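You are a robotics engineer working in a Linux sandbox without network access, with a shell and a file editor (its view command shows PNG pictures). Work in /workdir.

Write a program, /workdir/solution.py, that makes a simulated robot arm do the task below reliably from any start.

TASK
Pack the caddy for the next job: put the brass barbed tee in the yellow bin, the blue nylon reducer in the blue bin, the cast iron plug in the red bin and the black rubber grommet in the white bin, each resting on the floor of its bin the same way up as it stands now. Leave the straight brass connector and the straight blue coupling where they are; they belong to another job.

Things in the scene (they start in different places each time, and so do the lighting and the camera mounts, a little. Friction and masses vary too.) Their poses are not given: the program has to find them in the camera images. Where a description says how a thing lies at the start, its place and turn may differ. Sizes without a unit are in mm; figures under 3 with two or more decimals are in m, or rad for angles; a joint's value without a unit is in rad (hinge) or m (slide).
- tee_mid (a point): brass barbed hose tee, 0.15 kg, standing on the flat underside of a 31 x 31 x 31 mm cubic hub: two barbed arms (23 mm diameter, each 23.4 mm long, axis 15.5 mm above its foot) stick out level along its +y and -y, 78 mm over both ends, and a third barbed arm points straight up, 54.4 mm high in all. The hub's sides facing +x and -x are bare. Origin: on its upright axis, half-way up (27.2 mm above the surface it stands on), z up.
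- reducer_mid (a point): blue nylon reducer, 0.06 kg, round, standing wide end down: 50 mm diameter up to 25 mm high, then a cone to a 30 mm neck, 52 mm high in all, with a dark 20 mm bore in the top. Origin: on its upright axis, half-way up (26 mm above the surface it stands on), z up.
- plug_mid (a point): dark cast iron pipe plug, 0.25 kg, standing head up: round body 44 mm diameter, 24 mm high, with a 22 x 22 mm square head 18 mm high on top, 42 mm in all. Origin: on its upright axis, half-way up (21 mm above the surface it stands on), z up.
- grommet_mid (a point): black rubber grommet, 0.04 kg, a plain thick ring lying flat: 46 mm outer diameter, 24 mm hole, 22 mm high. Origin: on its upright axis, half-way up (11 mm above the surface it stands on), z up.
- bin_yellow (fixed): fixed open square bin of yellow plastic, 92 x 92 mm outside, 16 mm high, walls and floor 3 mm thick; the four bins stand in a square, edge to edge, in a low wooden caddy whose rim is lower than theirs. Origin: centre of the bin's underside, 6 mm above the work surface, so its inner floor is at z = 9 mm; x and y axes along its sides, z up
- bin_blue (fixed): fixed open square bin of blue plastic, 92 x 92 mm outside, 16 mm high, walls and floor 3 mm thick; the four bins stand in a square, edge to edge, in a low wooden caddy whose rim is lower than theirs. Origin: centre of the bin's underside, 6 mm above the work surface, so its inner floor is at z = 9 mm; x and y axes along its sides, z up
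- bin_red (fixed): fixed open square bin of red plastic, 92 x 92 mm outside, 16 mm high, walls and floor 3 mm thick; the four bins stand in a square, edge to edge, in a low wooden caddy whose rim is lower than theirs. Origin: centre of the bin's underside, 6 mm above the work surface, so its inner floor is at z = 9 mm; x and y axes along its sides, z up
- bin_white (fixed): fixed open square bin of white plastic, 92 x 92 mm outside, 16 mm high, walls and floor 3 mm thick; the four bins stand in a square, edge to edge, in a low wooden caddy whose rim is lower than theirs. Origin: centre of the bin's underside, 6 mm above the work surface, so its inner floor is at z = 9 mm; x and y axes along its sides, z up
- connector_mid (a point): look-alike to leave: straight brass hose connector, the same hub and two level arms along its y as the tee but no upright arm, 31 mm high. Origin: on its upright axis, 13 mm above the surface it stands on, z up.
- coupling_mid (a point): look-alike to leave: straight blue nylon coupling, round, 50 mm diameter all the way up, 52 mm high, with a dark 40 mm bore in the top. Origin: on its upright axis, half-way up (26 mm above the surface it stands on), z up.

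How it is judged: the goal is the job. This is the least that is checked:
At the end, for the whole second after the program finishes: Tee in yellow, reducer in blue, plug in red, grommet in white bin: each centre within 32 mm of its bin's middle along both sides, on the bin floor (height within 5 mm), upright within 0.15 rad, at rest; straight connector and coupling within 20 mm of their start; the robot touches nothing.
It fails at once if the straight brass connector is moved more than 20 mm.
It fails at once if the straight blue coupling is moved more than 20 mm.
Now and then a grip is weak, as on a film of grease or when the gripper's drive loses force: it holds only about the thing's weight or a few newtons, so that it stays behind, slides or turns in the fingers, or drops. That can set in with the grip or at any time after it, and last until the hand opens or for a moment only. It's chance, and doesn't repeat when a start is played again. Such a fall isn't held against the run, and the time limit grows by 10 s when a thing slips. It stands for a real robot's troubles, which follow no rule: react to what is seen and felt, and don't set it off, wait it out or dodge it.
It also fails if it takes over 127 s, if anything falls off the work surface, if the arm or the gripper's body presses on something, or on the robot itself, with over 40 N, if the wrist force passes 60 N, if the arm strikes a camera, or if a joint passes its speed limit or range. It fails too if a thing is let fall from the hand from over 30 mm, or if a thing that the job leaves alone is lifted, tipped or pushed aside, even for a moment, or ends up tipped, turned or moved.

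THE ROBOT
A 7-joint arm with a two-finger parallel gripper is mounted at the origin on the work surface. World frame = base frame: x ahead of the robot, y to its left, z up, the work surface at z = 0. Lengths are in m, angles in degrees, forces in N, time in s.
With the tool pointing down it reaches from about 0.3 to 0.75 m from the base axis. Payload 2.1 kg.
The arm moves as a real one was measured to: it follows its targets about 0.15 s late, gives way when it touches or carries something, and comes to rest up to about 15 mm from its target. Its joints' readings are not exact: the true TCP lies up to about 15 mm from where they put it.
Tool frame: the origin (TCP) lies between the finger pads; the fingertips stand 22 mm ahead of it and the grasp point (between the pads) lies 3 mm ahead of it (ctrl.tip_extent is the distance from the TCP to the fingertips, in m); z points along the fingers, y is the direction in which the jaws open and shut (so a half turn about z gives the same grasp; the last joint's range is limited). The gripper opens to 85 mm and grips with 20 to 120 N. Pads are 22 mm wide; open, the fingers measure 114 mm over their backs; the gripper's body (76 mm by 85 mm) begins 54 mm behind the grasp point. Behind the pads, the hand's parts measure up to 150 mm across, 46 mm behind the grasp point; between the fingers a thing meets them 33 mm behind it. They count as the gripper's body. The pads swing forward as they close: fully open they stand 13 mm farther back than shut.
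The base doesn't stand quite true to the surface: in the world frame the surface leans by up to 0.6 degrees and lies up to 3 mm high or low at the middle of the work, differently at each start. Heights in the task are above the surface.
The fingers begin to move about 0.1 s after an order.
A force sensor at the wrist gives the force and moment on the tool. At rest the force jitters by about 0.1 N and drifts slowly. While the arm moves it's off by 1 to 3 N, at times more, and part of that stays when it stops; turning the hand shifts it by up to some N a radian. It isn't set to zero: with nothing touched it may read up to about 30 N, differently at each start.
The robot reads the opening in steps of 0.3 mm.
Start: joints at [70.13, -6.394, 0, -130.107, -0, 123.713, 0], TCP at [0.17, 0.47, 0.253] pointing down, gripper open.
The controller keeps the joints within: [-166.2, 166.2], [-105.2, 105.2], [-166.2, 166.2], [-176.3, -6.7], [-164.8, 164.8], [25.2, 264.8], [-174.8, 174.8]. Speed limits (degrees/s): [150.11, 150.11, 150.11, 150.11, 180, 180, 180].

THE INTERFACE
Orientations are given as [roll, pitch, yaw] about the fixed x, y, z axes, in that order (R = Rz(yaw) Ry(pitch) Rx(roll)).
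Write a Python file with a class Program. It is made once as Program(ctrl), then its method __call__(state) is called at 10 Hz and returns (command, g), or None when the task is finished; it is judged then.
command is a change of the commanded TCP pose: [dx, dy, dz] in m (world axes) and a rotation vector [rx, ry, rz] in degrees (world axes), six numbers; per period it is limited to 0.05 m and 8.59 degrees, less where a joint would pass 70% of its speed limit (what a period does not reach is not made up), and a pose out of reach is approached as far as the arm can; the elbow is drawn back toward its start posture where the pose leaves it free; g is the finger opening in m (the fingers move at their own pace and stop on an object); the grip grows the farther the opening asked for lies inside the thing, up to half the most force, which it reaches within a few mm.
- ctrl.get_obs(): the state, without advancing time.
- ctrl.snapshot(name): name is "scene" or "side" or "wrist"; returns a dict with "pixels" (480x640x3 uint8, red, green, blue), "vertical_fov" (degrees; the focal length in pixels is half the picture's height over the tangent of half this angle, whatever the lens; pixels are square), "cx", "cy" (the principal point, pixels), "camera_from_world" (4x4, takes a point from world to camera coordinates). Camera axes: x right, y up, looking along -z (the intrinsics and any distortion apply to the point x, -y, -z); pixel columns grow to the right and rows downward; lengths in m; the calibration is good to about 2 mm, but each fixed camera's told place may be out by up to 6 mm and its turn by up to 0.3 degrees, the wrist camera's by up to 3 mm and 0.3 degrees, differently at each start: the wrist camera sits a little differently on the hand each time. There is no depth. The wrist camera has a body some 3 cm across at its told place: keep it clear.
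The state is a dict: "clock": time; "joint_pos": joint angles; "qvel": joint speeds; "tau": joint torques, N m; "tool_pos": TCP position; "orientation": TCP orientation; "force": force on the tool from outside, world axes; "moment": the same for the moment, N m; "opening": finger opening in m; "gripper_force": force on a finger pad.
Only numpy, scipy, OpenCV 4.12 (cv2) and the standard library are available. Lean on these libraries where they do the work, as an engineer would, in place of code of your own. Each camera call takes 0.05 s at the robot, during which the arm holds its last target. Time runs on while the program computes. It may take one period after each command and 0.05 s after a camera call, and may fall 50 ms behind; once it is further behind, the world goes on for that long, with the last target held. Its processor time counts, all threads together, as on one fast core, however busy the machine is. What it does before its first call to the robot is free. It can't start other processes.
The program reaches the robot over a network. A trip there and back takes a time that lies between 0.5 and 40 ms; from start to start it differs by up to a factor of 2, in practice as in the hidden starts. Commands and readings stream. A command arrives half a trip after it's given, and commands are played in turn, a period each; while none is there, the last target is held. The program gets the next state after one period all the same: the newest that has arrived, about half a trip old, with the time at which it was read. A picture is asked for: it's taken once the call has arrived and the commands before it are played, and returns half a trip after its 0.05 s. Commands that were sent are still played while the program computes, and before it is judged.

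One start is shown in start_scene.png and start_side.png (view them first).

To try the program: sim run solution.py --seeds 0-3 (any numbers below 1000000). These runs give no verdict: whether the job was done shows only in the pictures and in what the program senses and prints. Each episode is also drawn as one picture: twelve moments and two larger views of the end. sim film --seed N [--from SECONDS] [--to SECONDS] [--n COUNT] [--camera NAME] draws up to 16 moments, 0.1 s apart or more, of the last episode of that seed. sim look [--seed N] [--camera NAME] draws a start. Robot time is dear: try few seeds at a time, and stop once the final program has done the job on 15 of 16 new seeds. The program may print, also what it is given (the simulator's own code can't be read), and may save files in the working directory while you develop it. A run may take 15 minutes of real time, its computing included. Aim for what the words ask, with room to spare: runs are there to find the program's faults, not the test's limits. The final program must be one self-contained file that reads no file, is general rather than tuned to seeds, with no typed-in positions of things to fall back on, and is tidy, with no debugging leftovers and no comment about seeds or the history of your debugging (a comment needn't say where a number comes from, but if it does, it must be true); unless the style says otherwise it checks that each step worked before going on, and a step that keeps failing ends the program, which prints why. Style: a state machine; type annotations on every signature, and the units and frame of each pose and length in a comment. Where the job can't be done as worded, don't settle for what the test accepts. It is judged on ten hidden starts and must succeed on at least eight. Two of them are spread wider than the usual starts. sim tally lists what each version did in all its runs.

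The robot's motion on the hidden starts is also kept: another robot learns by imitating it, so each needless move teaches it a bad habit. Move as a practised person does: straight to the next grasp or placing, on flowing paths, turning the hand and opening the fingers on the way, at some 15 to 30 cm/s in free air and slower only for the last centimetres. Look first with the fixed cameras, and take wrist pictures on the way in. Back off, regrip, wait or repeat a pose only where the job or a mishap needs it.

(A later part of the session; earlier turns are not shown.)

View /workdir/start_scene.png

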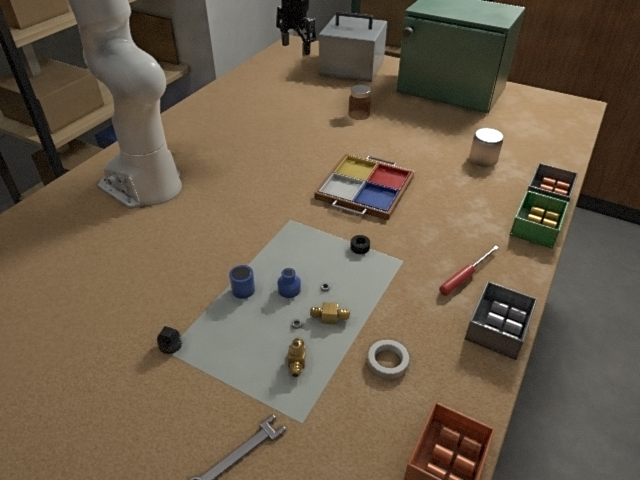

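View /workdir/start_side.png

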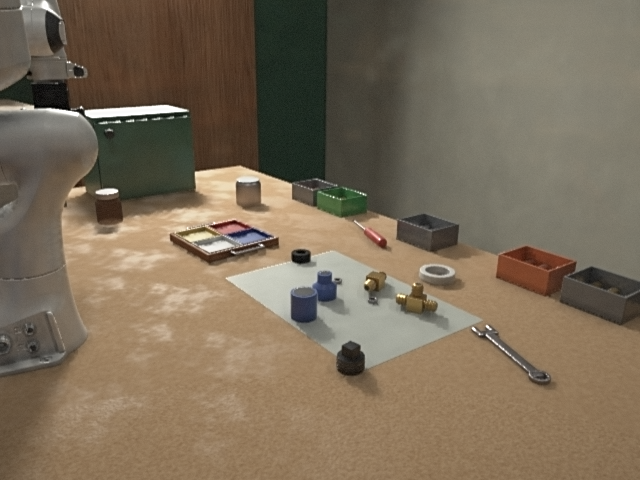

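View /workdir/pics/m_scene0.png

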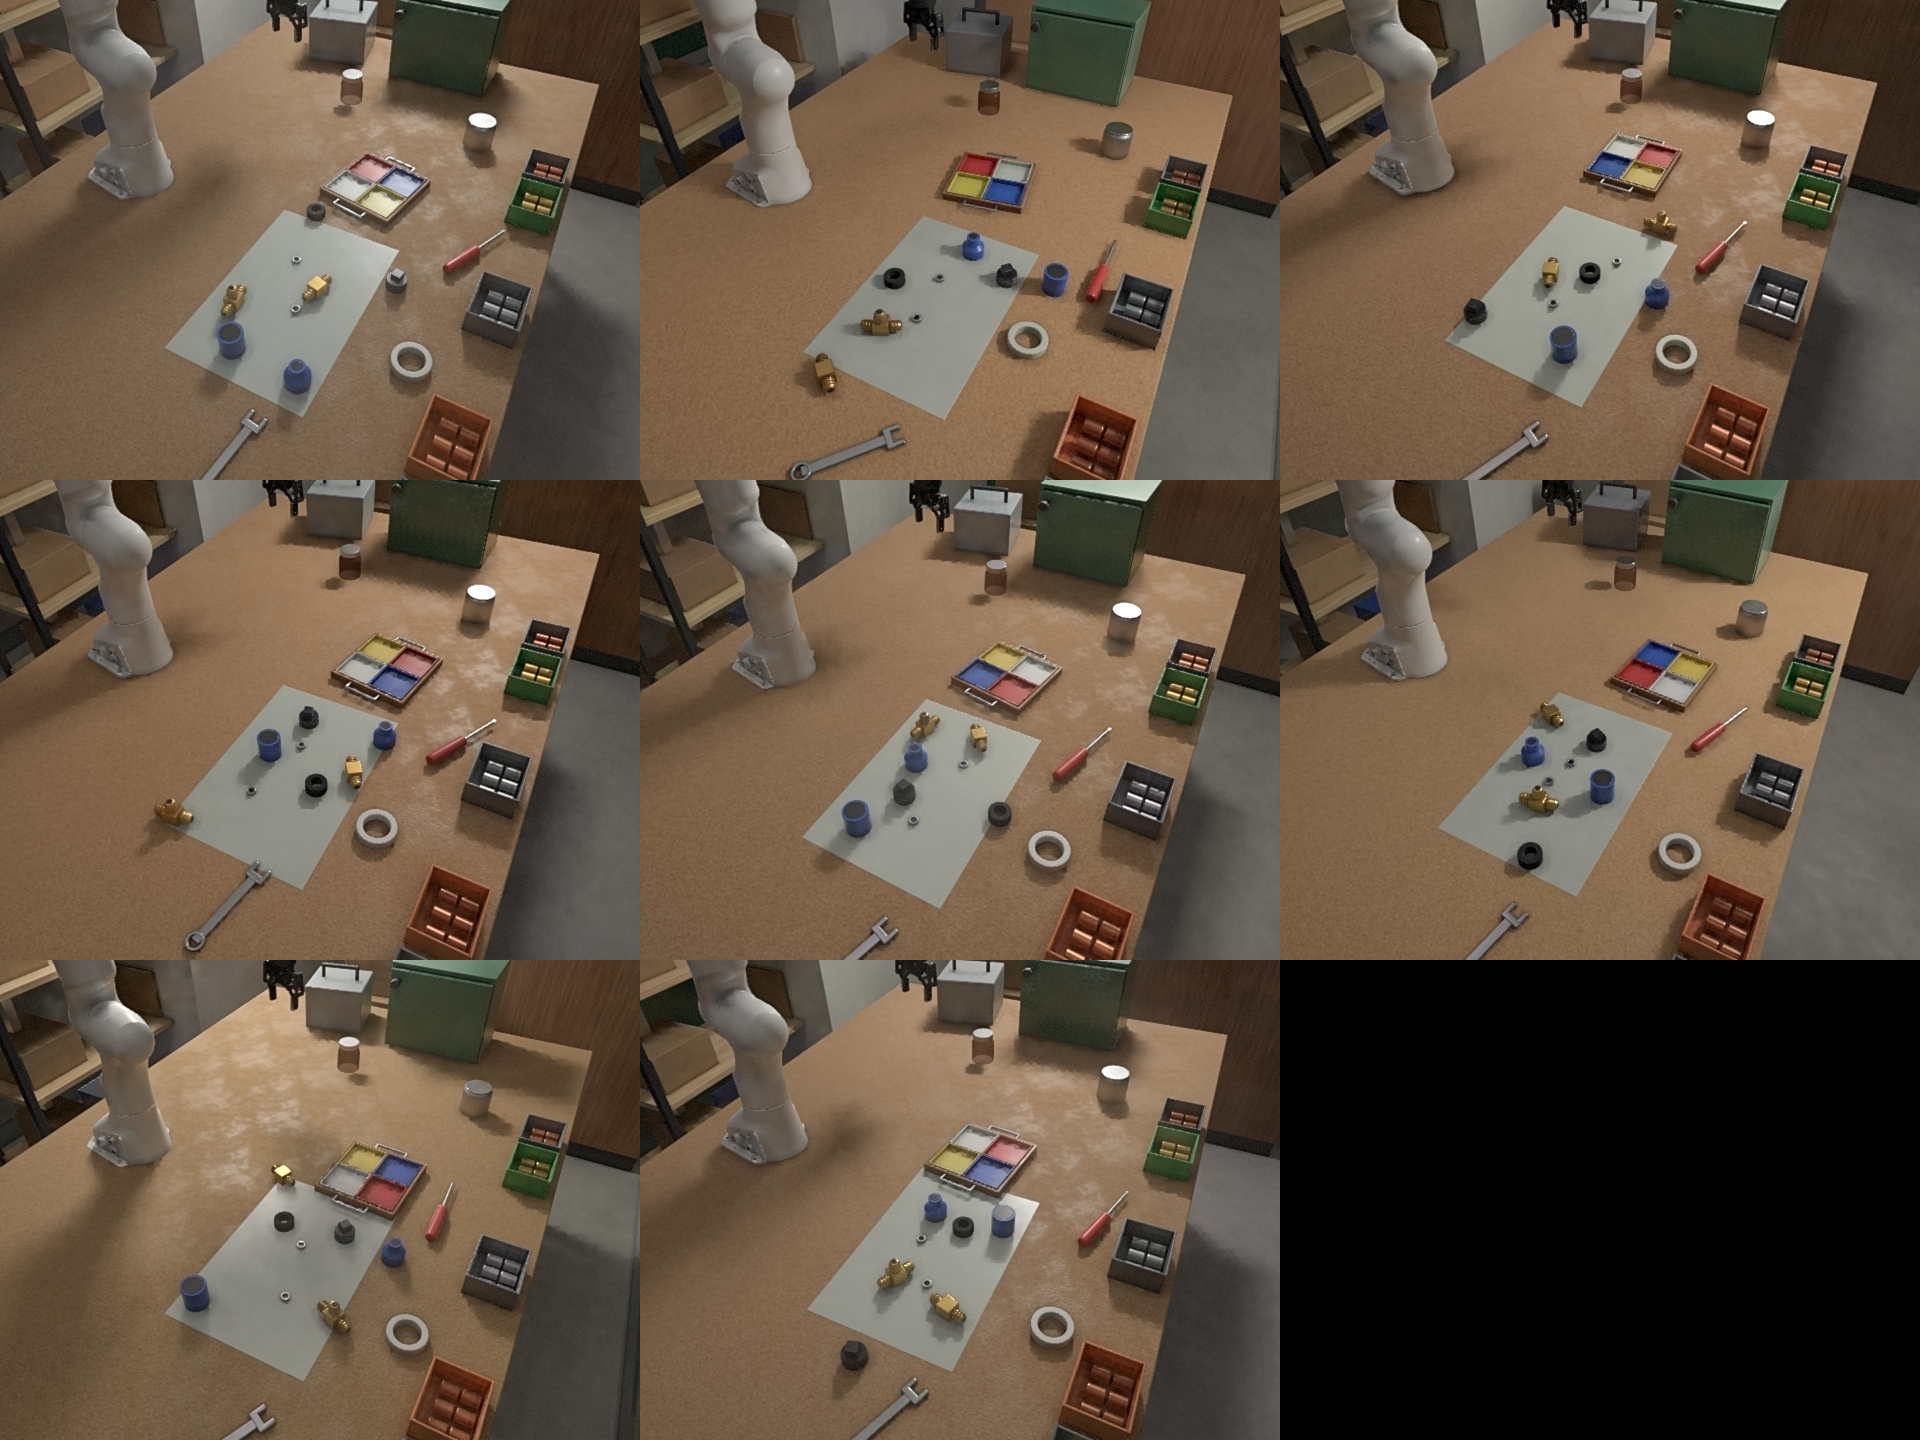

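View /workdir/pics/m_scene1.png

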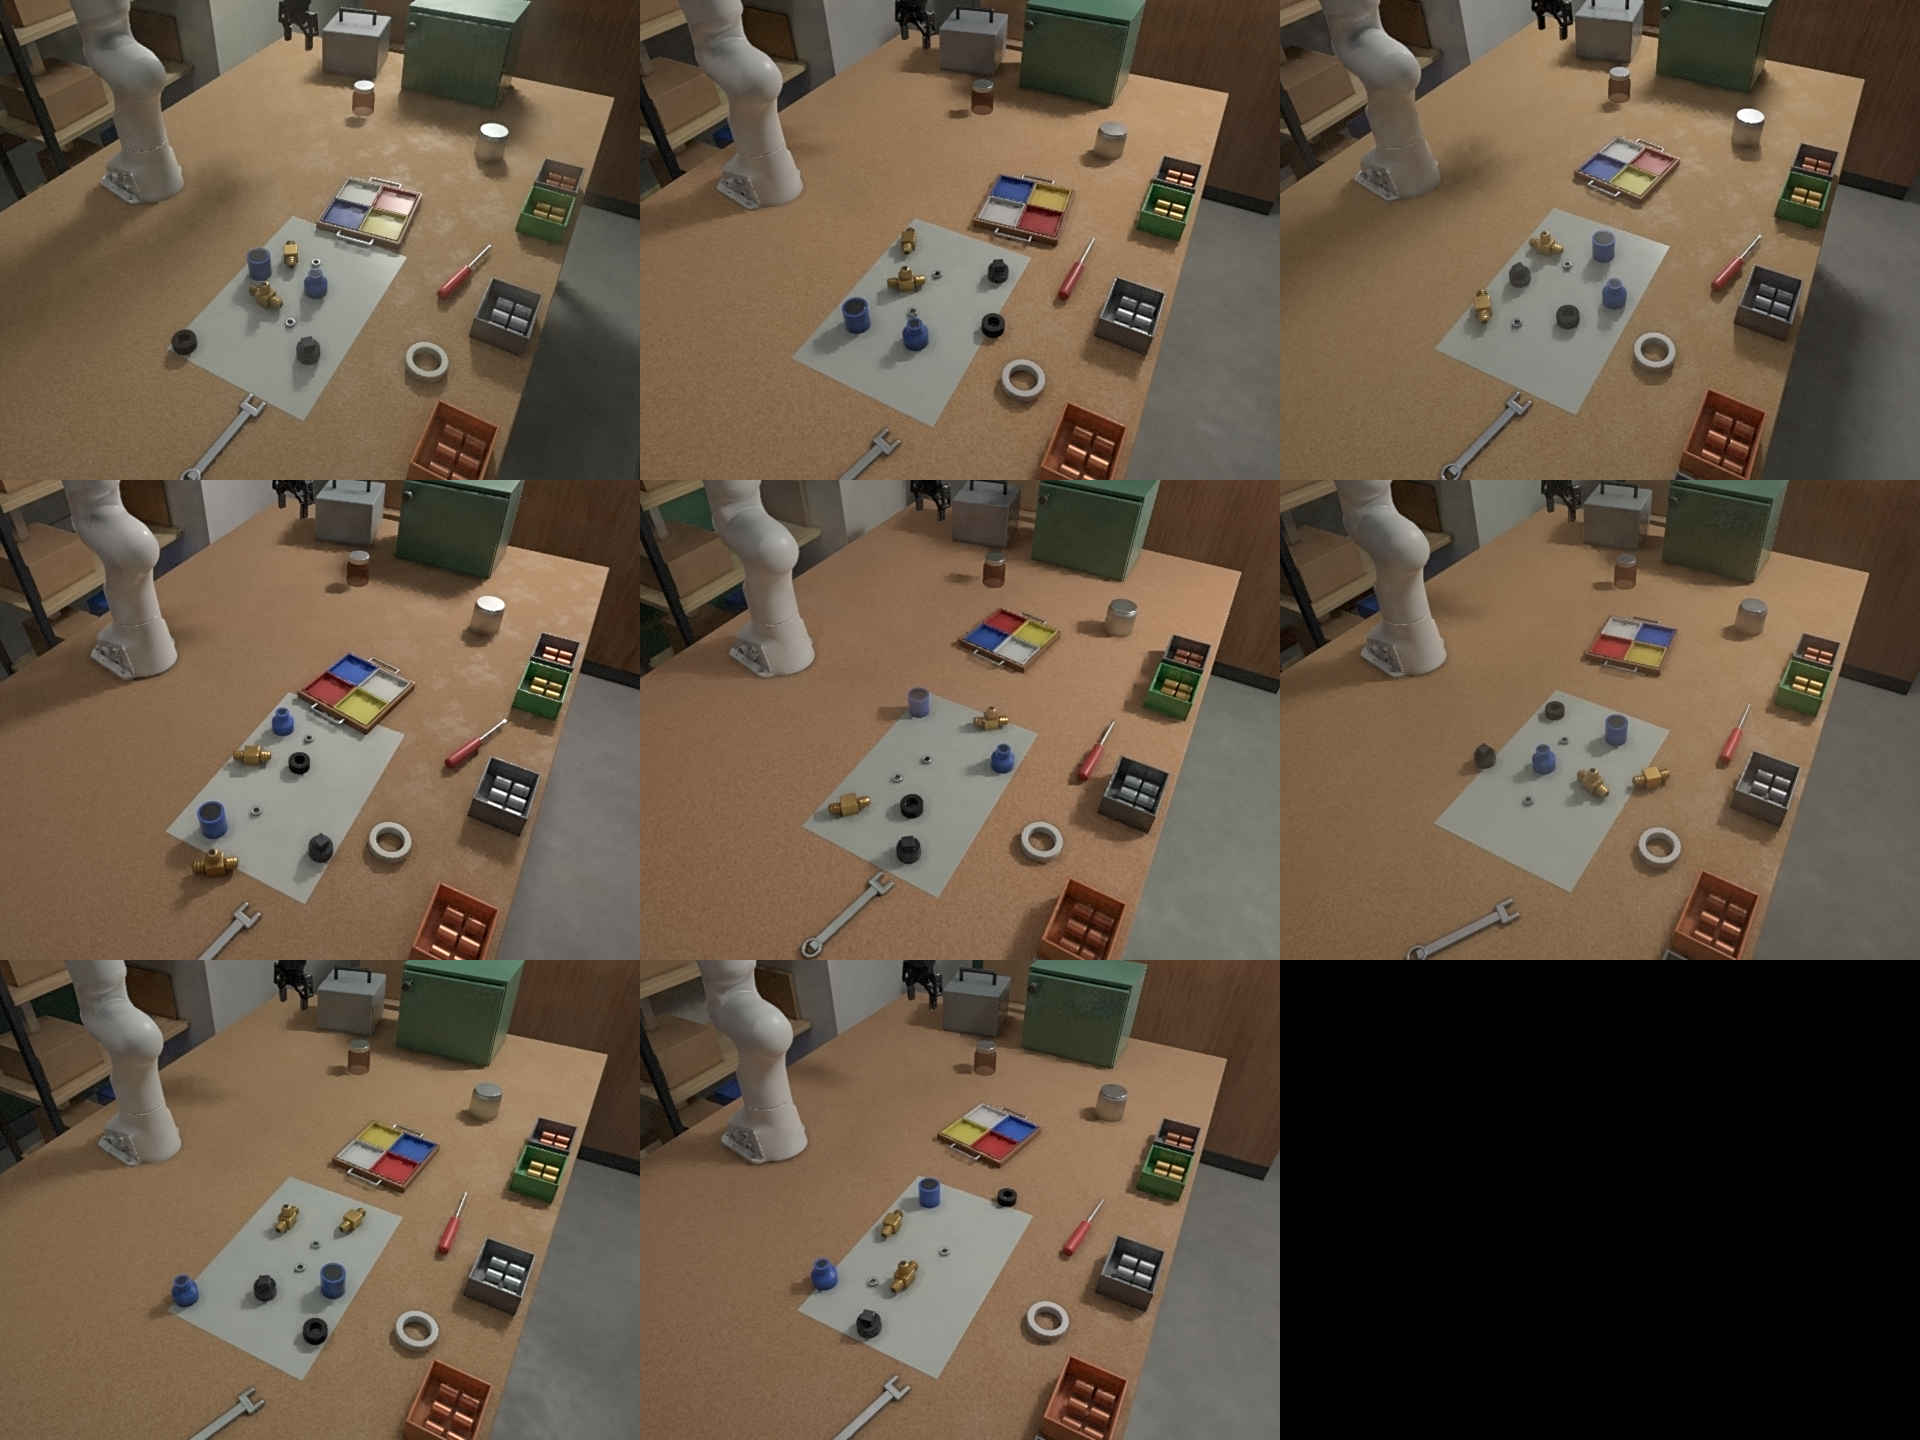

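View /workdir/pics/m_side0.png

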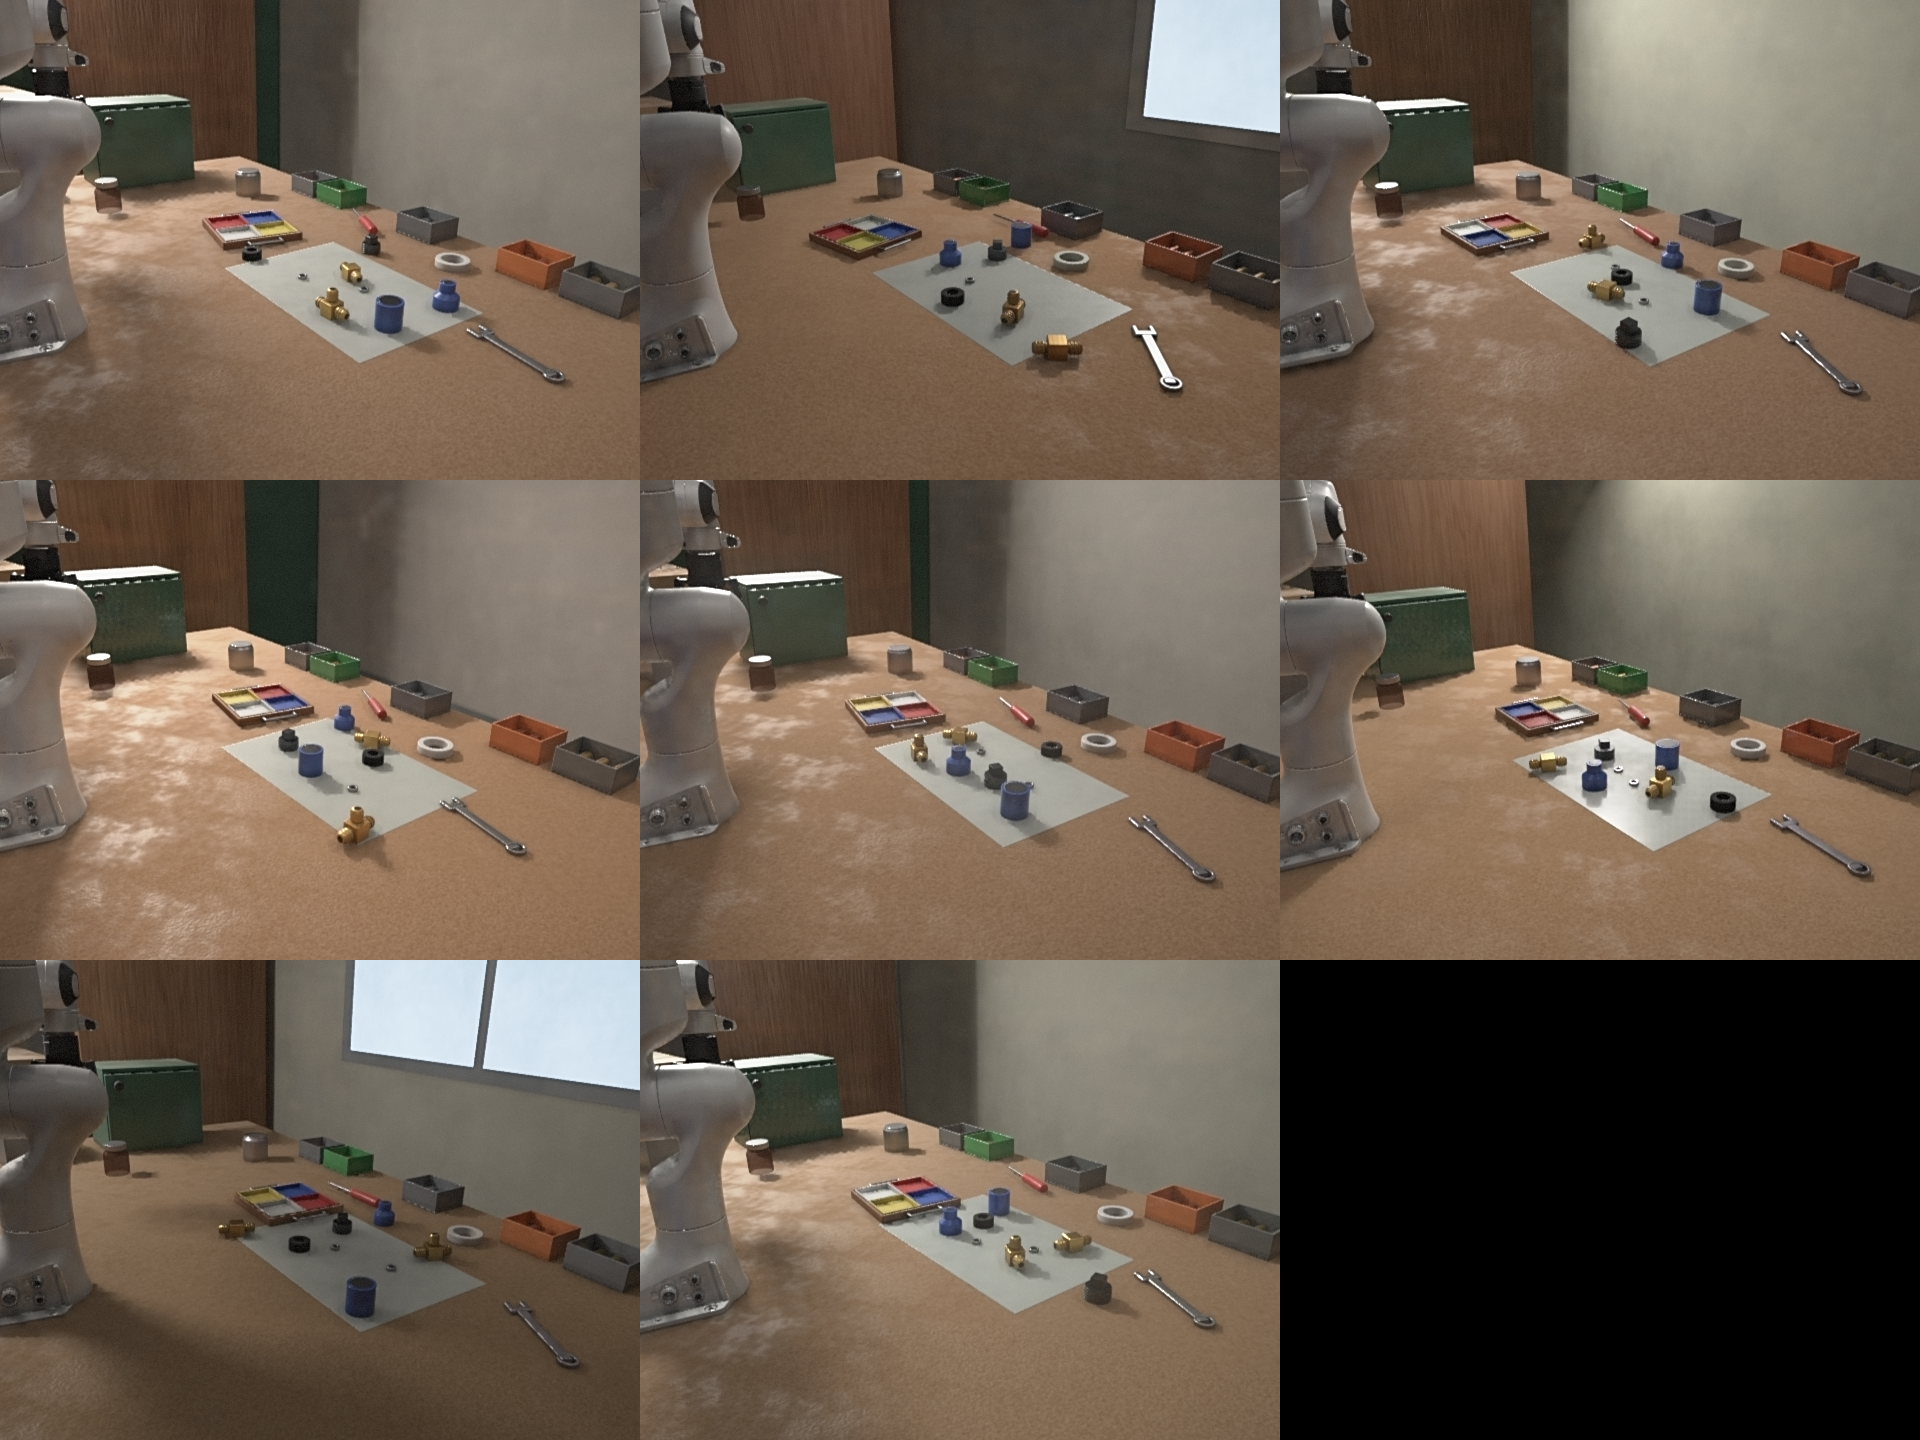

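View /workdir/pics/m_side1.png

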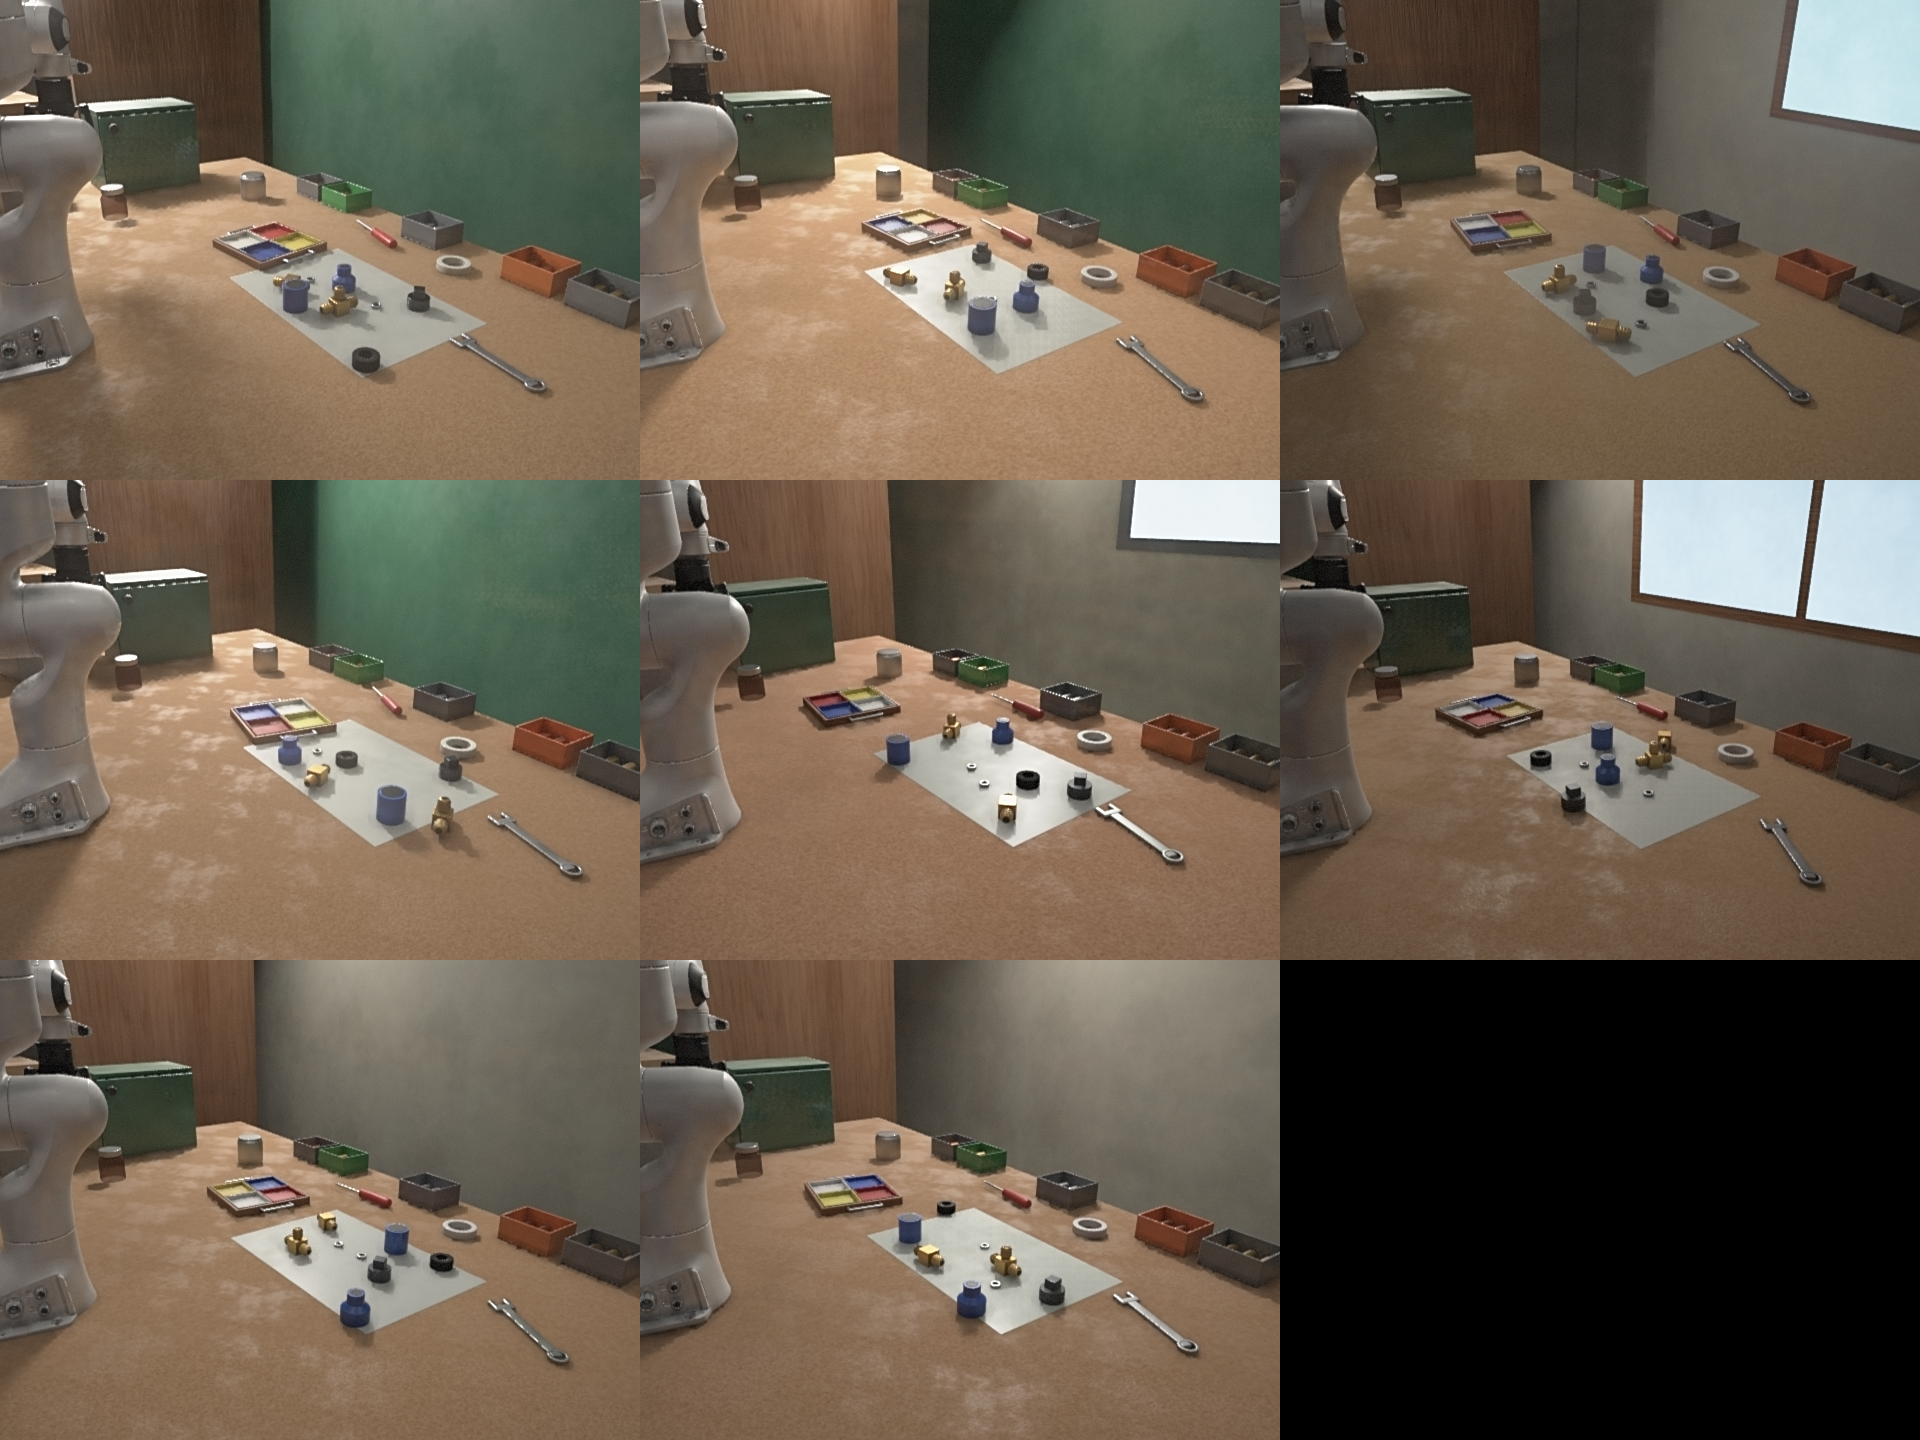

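```bash
cd /workdir; cat > dev/rect.py <<'E'
import pickle,glob,cv2,numpy as np
fs=sorted(glob.glob('data/start*.pkl'))
def proj(s,P):
    T=s['camera_from_world'];q=P@T[:3,:3].T+T[:3,3];f=240/np.tan(np.radians(s['vertical_fov'])/2)
    return np.stack([s['cx']+f*q[...,0]/-q[...,2],s['cy']-f*q[...,1]/-q[...,2]],-1)
ims=[]
for f in fs:
    d=pickle.load(open(f,'rb'))
    xs=np.arange(0.15,0.9,0.002);ys=np.arange(0.45,-0.55,-0.002)
    X,Y=np.meshgrid(xs,ys);P=np.stack([X,Y,0*X+0.015],-1)
    uv=proj(d['scene'],P).astype(np.float32)
    im=cv2.remap(d['scene']['pixels'][...,::-1].copy(),uv[...,0],uv[...,1],cv2.INTER_CUBIC)
    for x in np.arange(.2,.9,.1): im[::4,int((x-.15)/.002)]=255
    for y in np.arange(.4,-.55,-.1): im[int((.45-y)/.002),::4]=255
    ims.append(im)
cv2.imwrite('pics/r0.png',np.vstack([np.hstack(ims[i:i+5]) for i in (0,5,10)]))
z=[]
for i in (0,6,8,10):
    d=pickle.load(open(fs[i],'rb'))
    z.append(cv2.resize(d['scene']['pixels'][140:410,150:450,::-1],None,fx=3,fy=3,interpolation=cv2.INTER_CUBIC))
cv2.imwrite('pics/z.png',np.vstack([np.hstack(z[:2]),np.hstack(z[2:])]))
E
python3 dev/rect.py
```

View /workdir/pics/r0.png

View /workdir/pics/z.png

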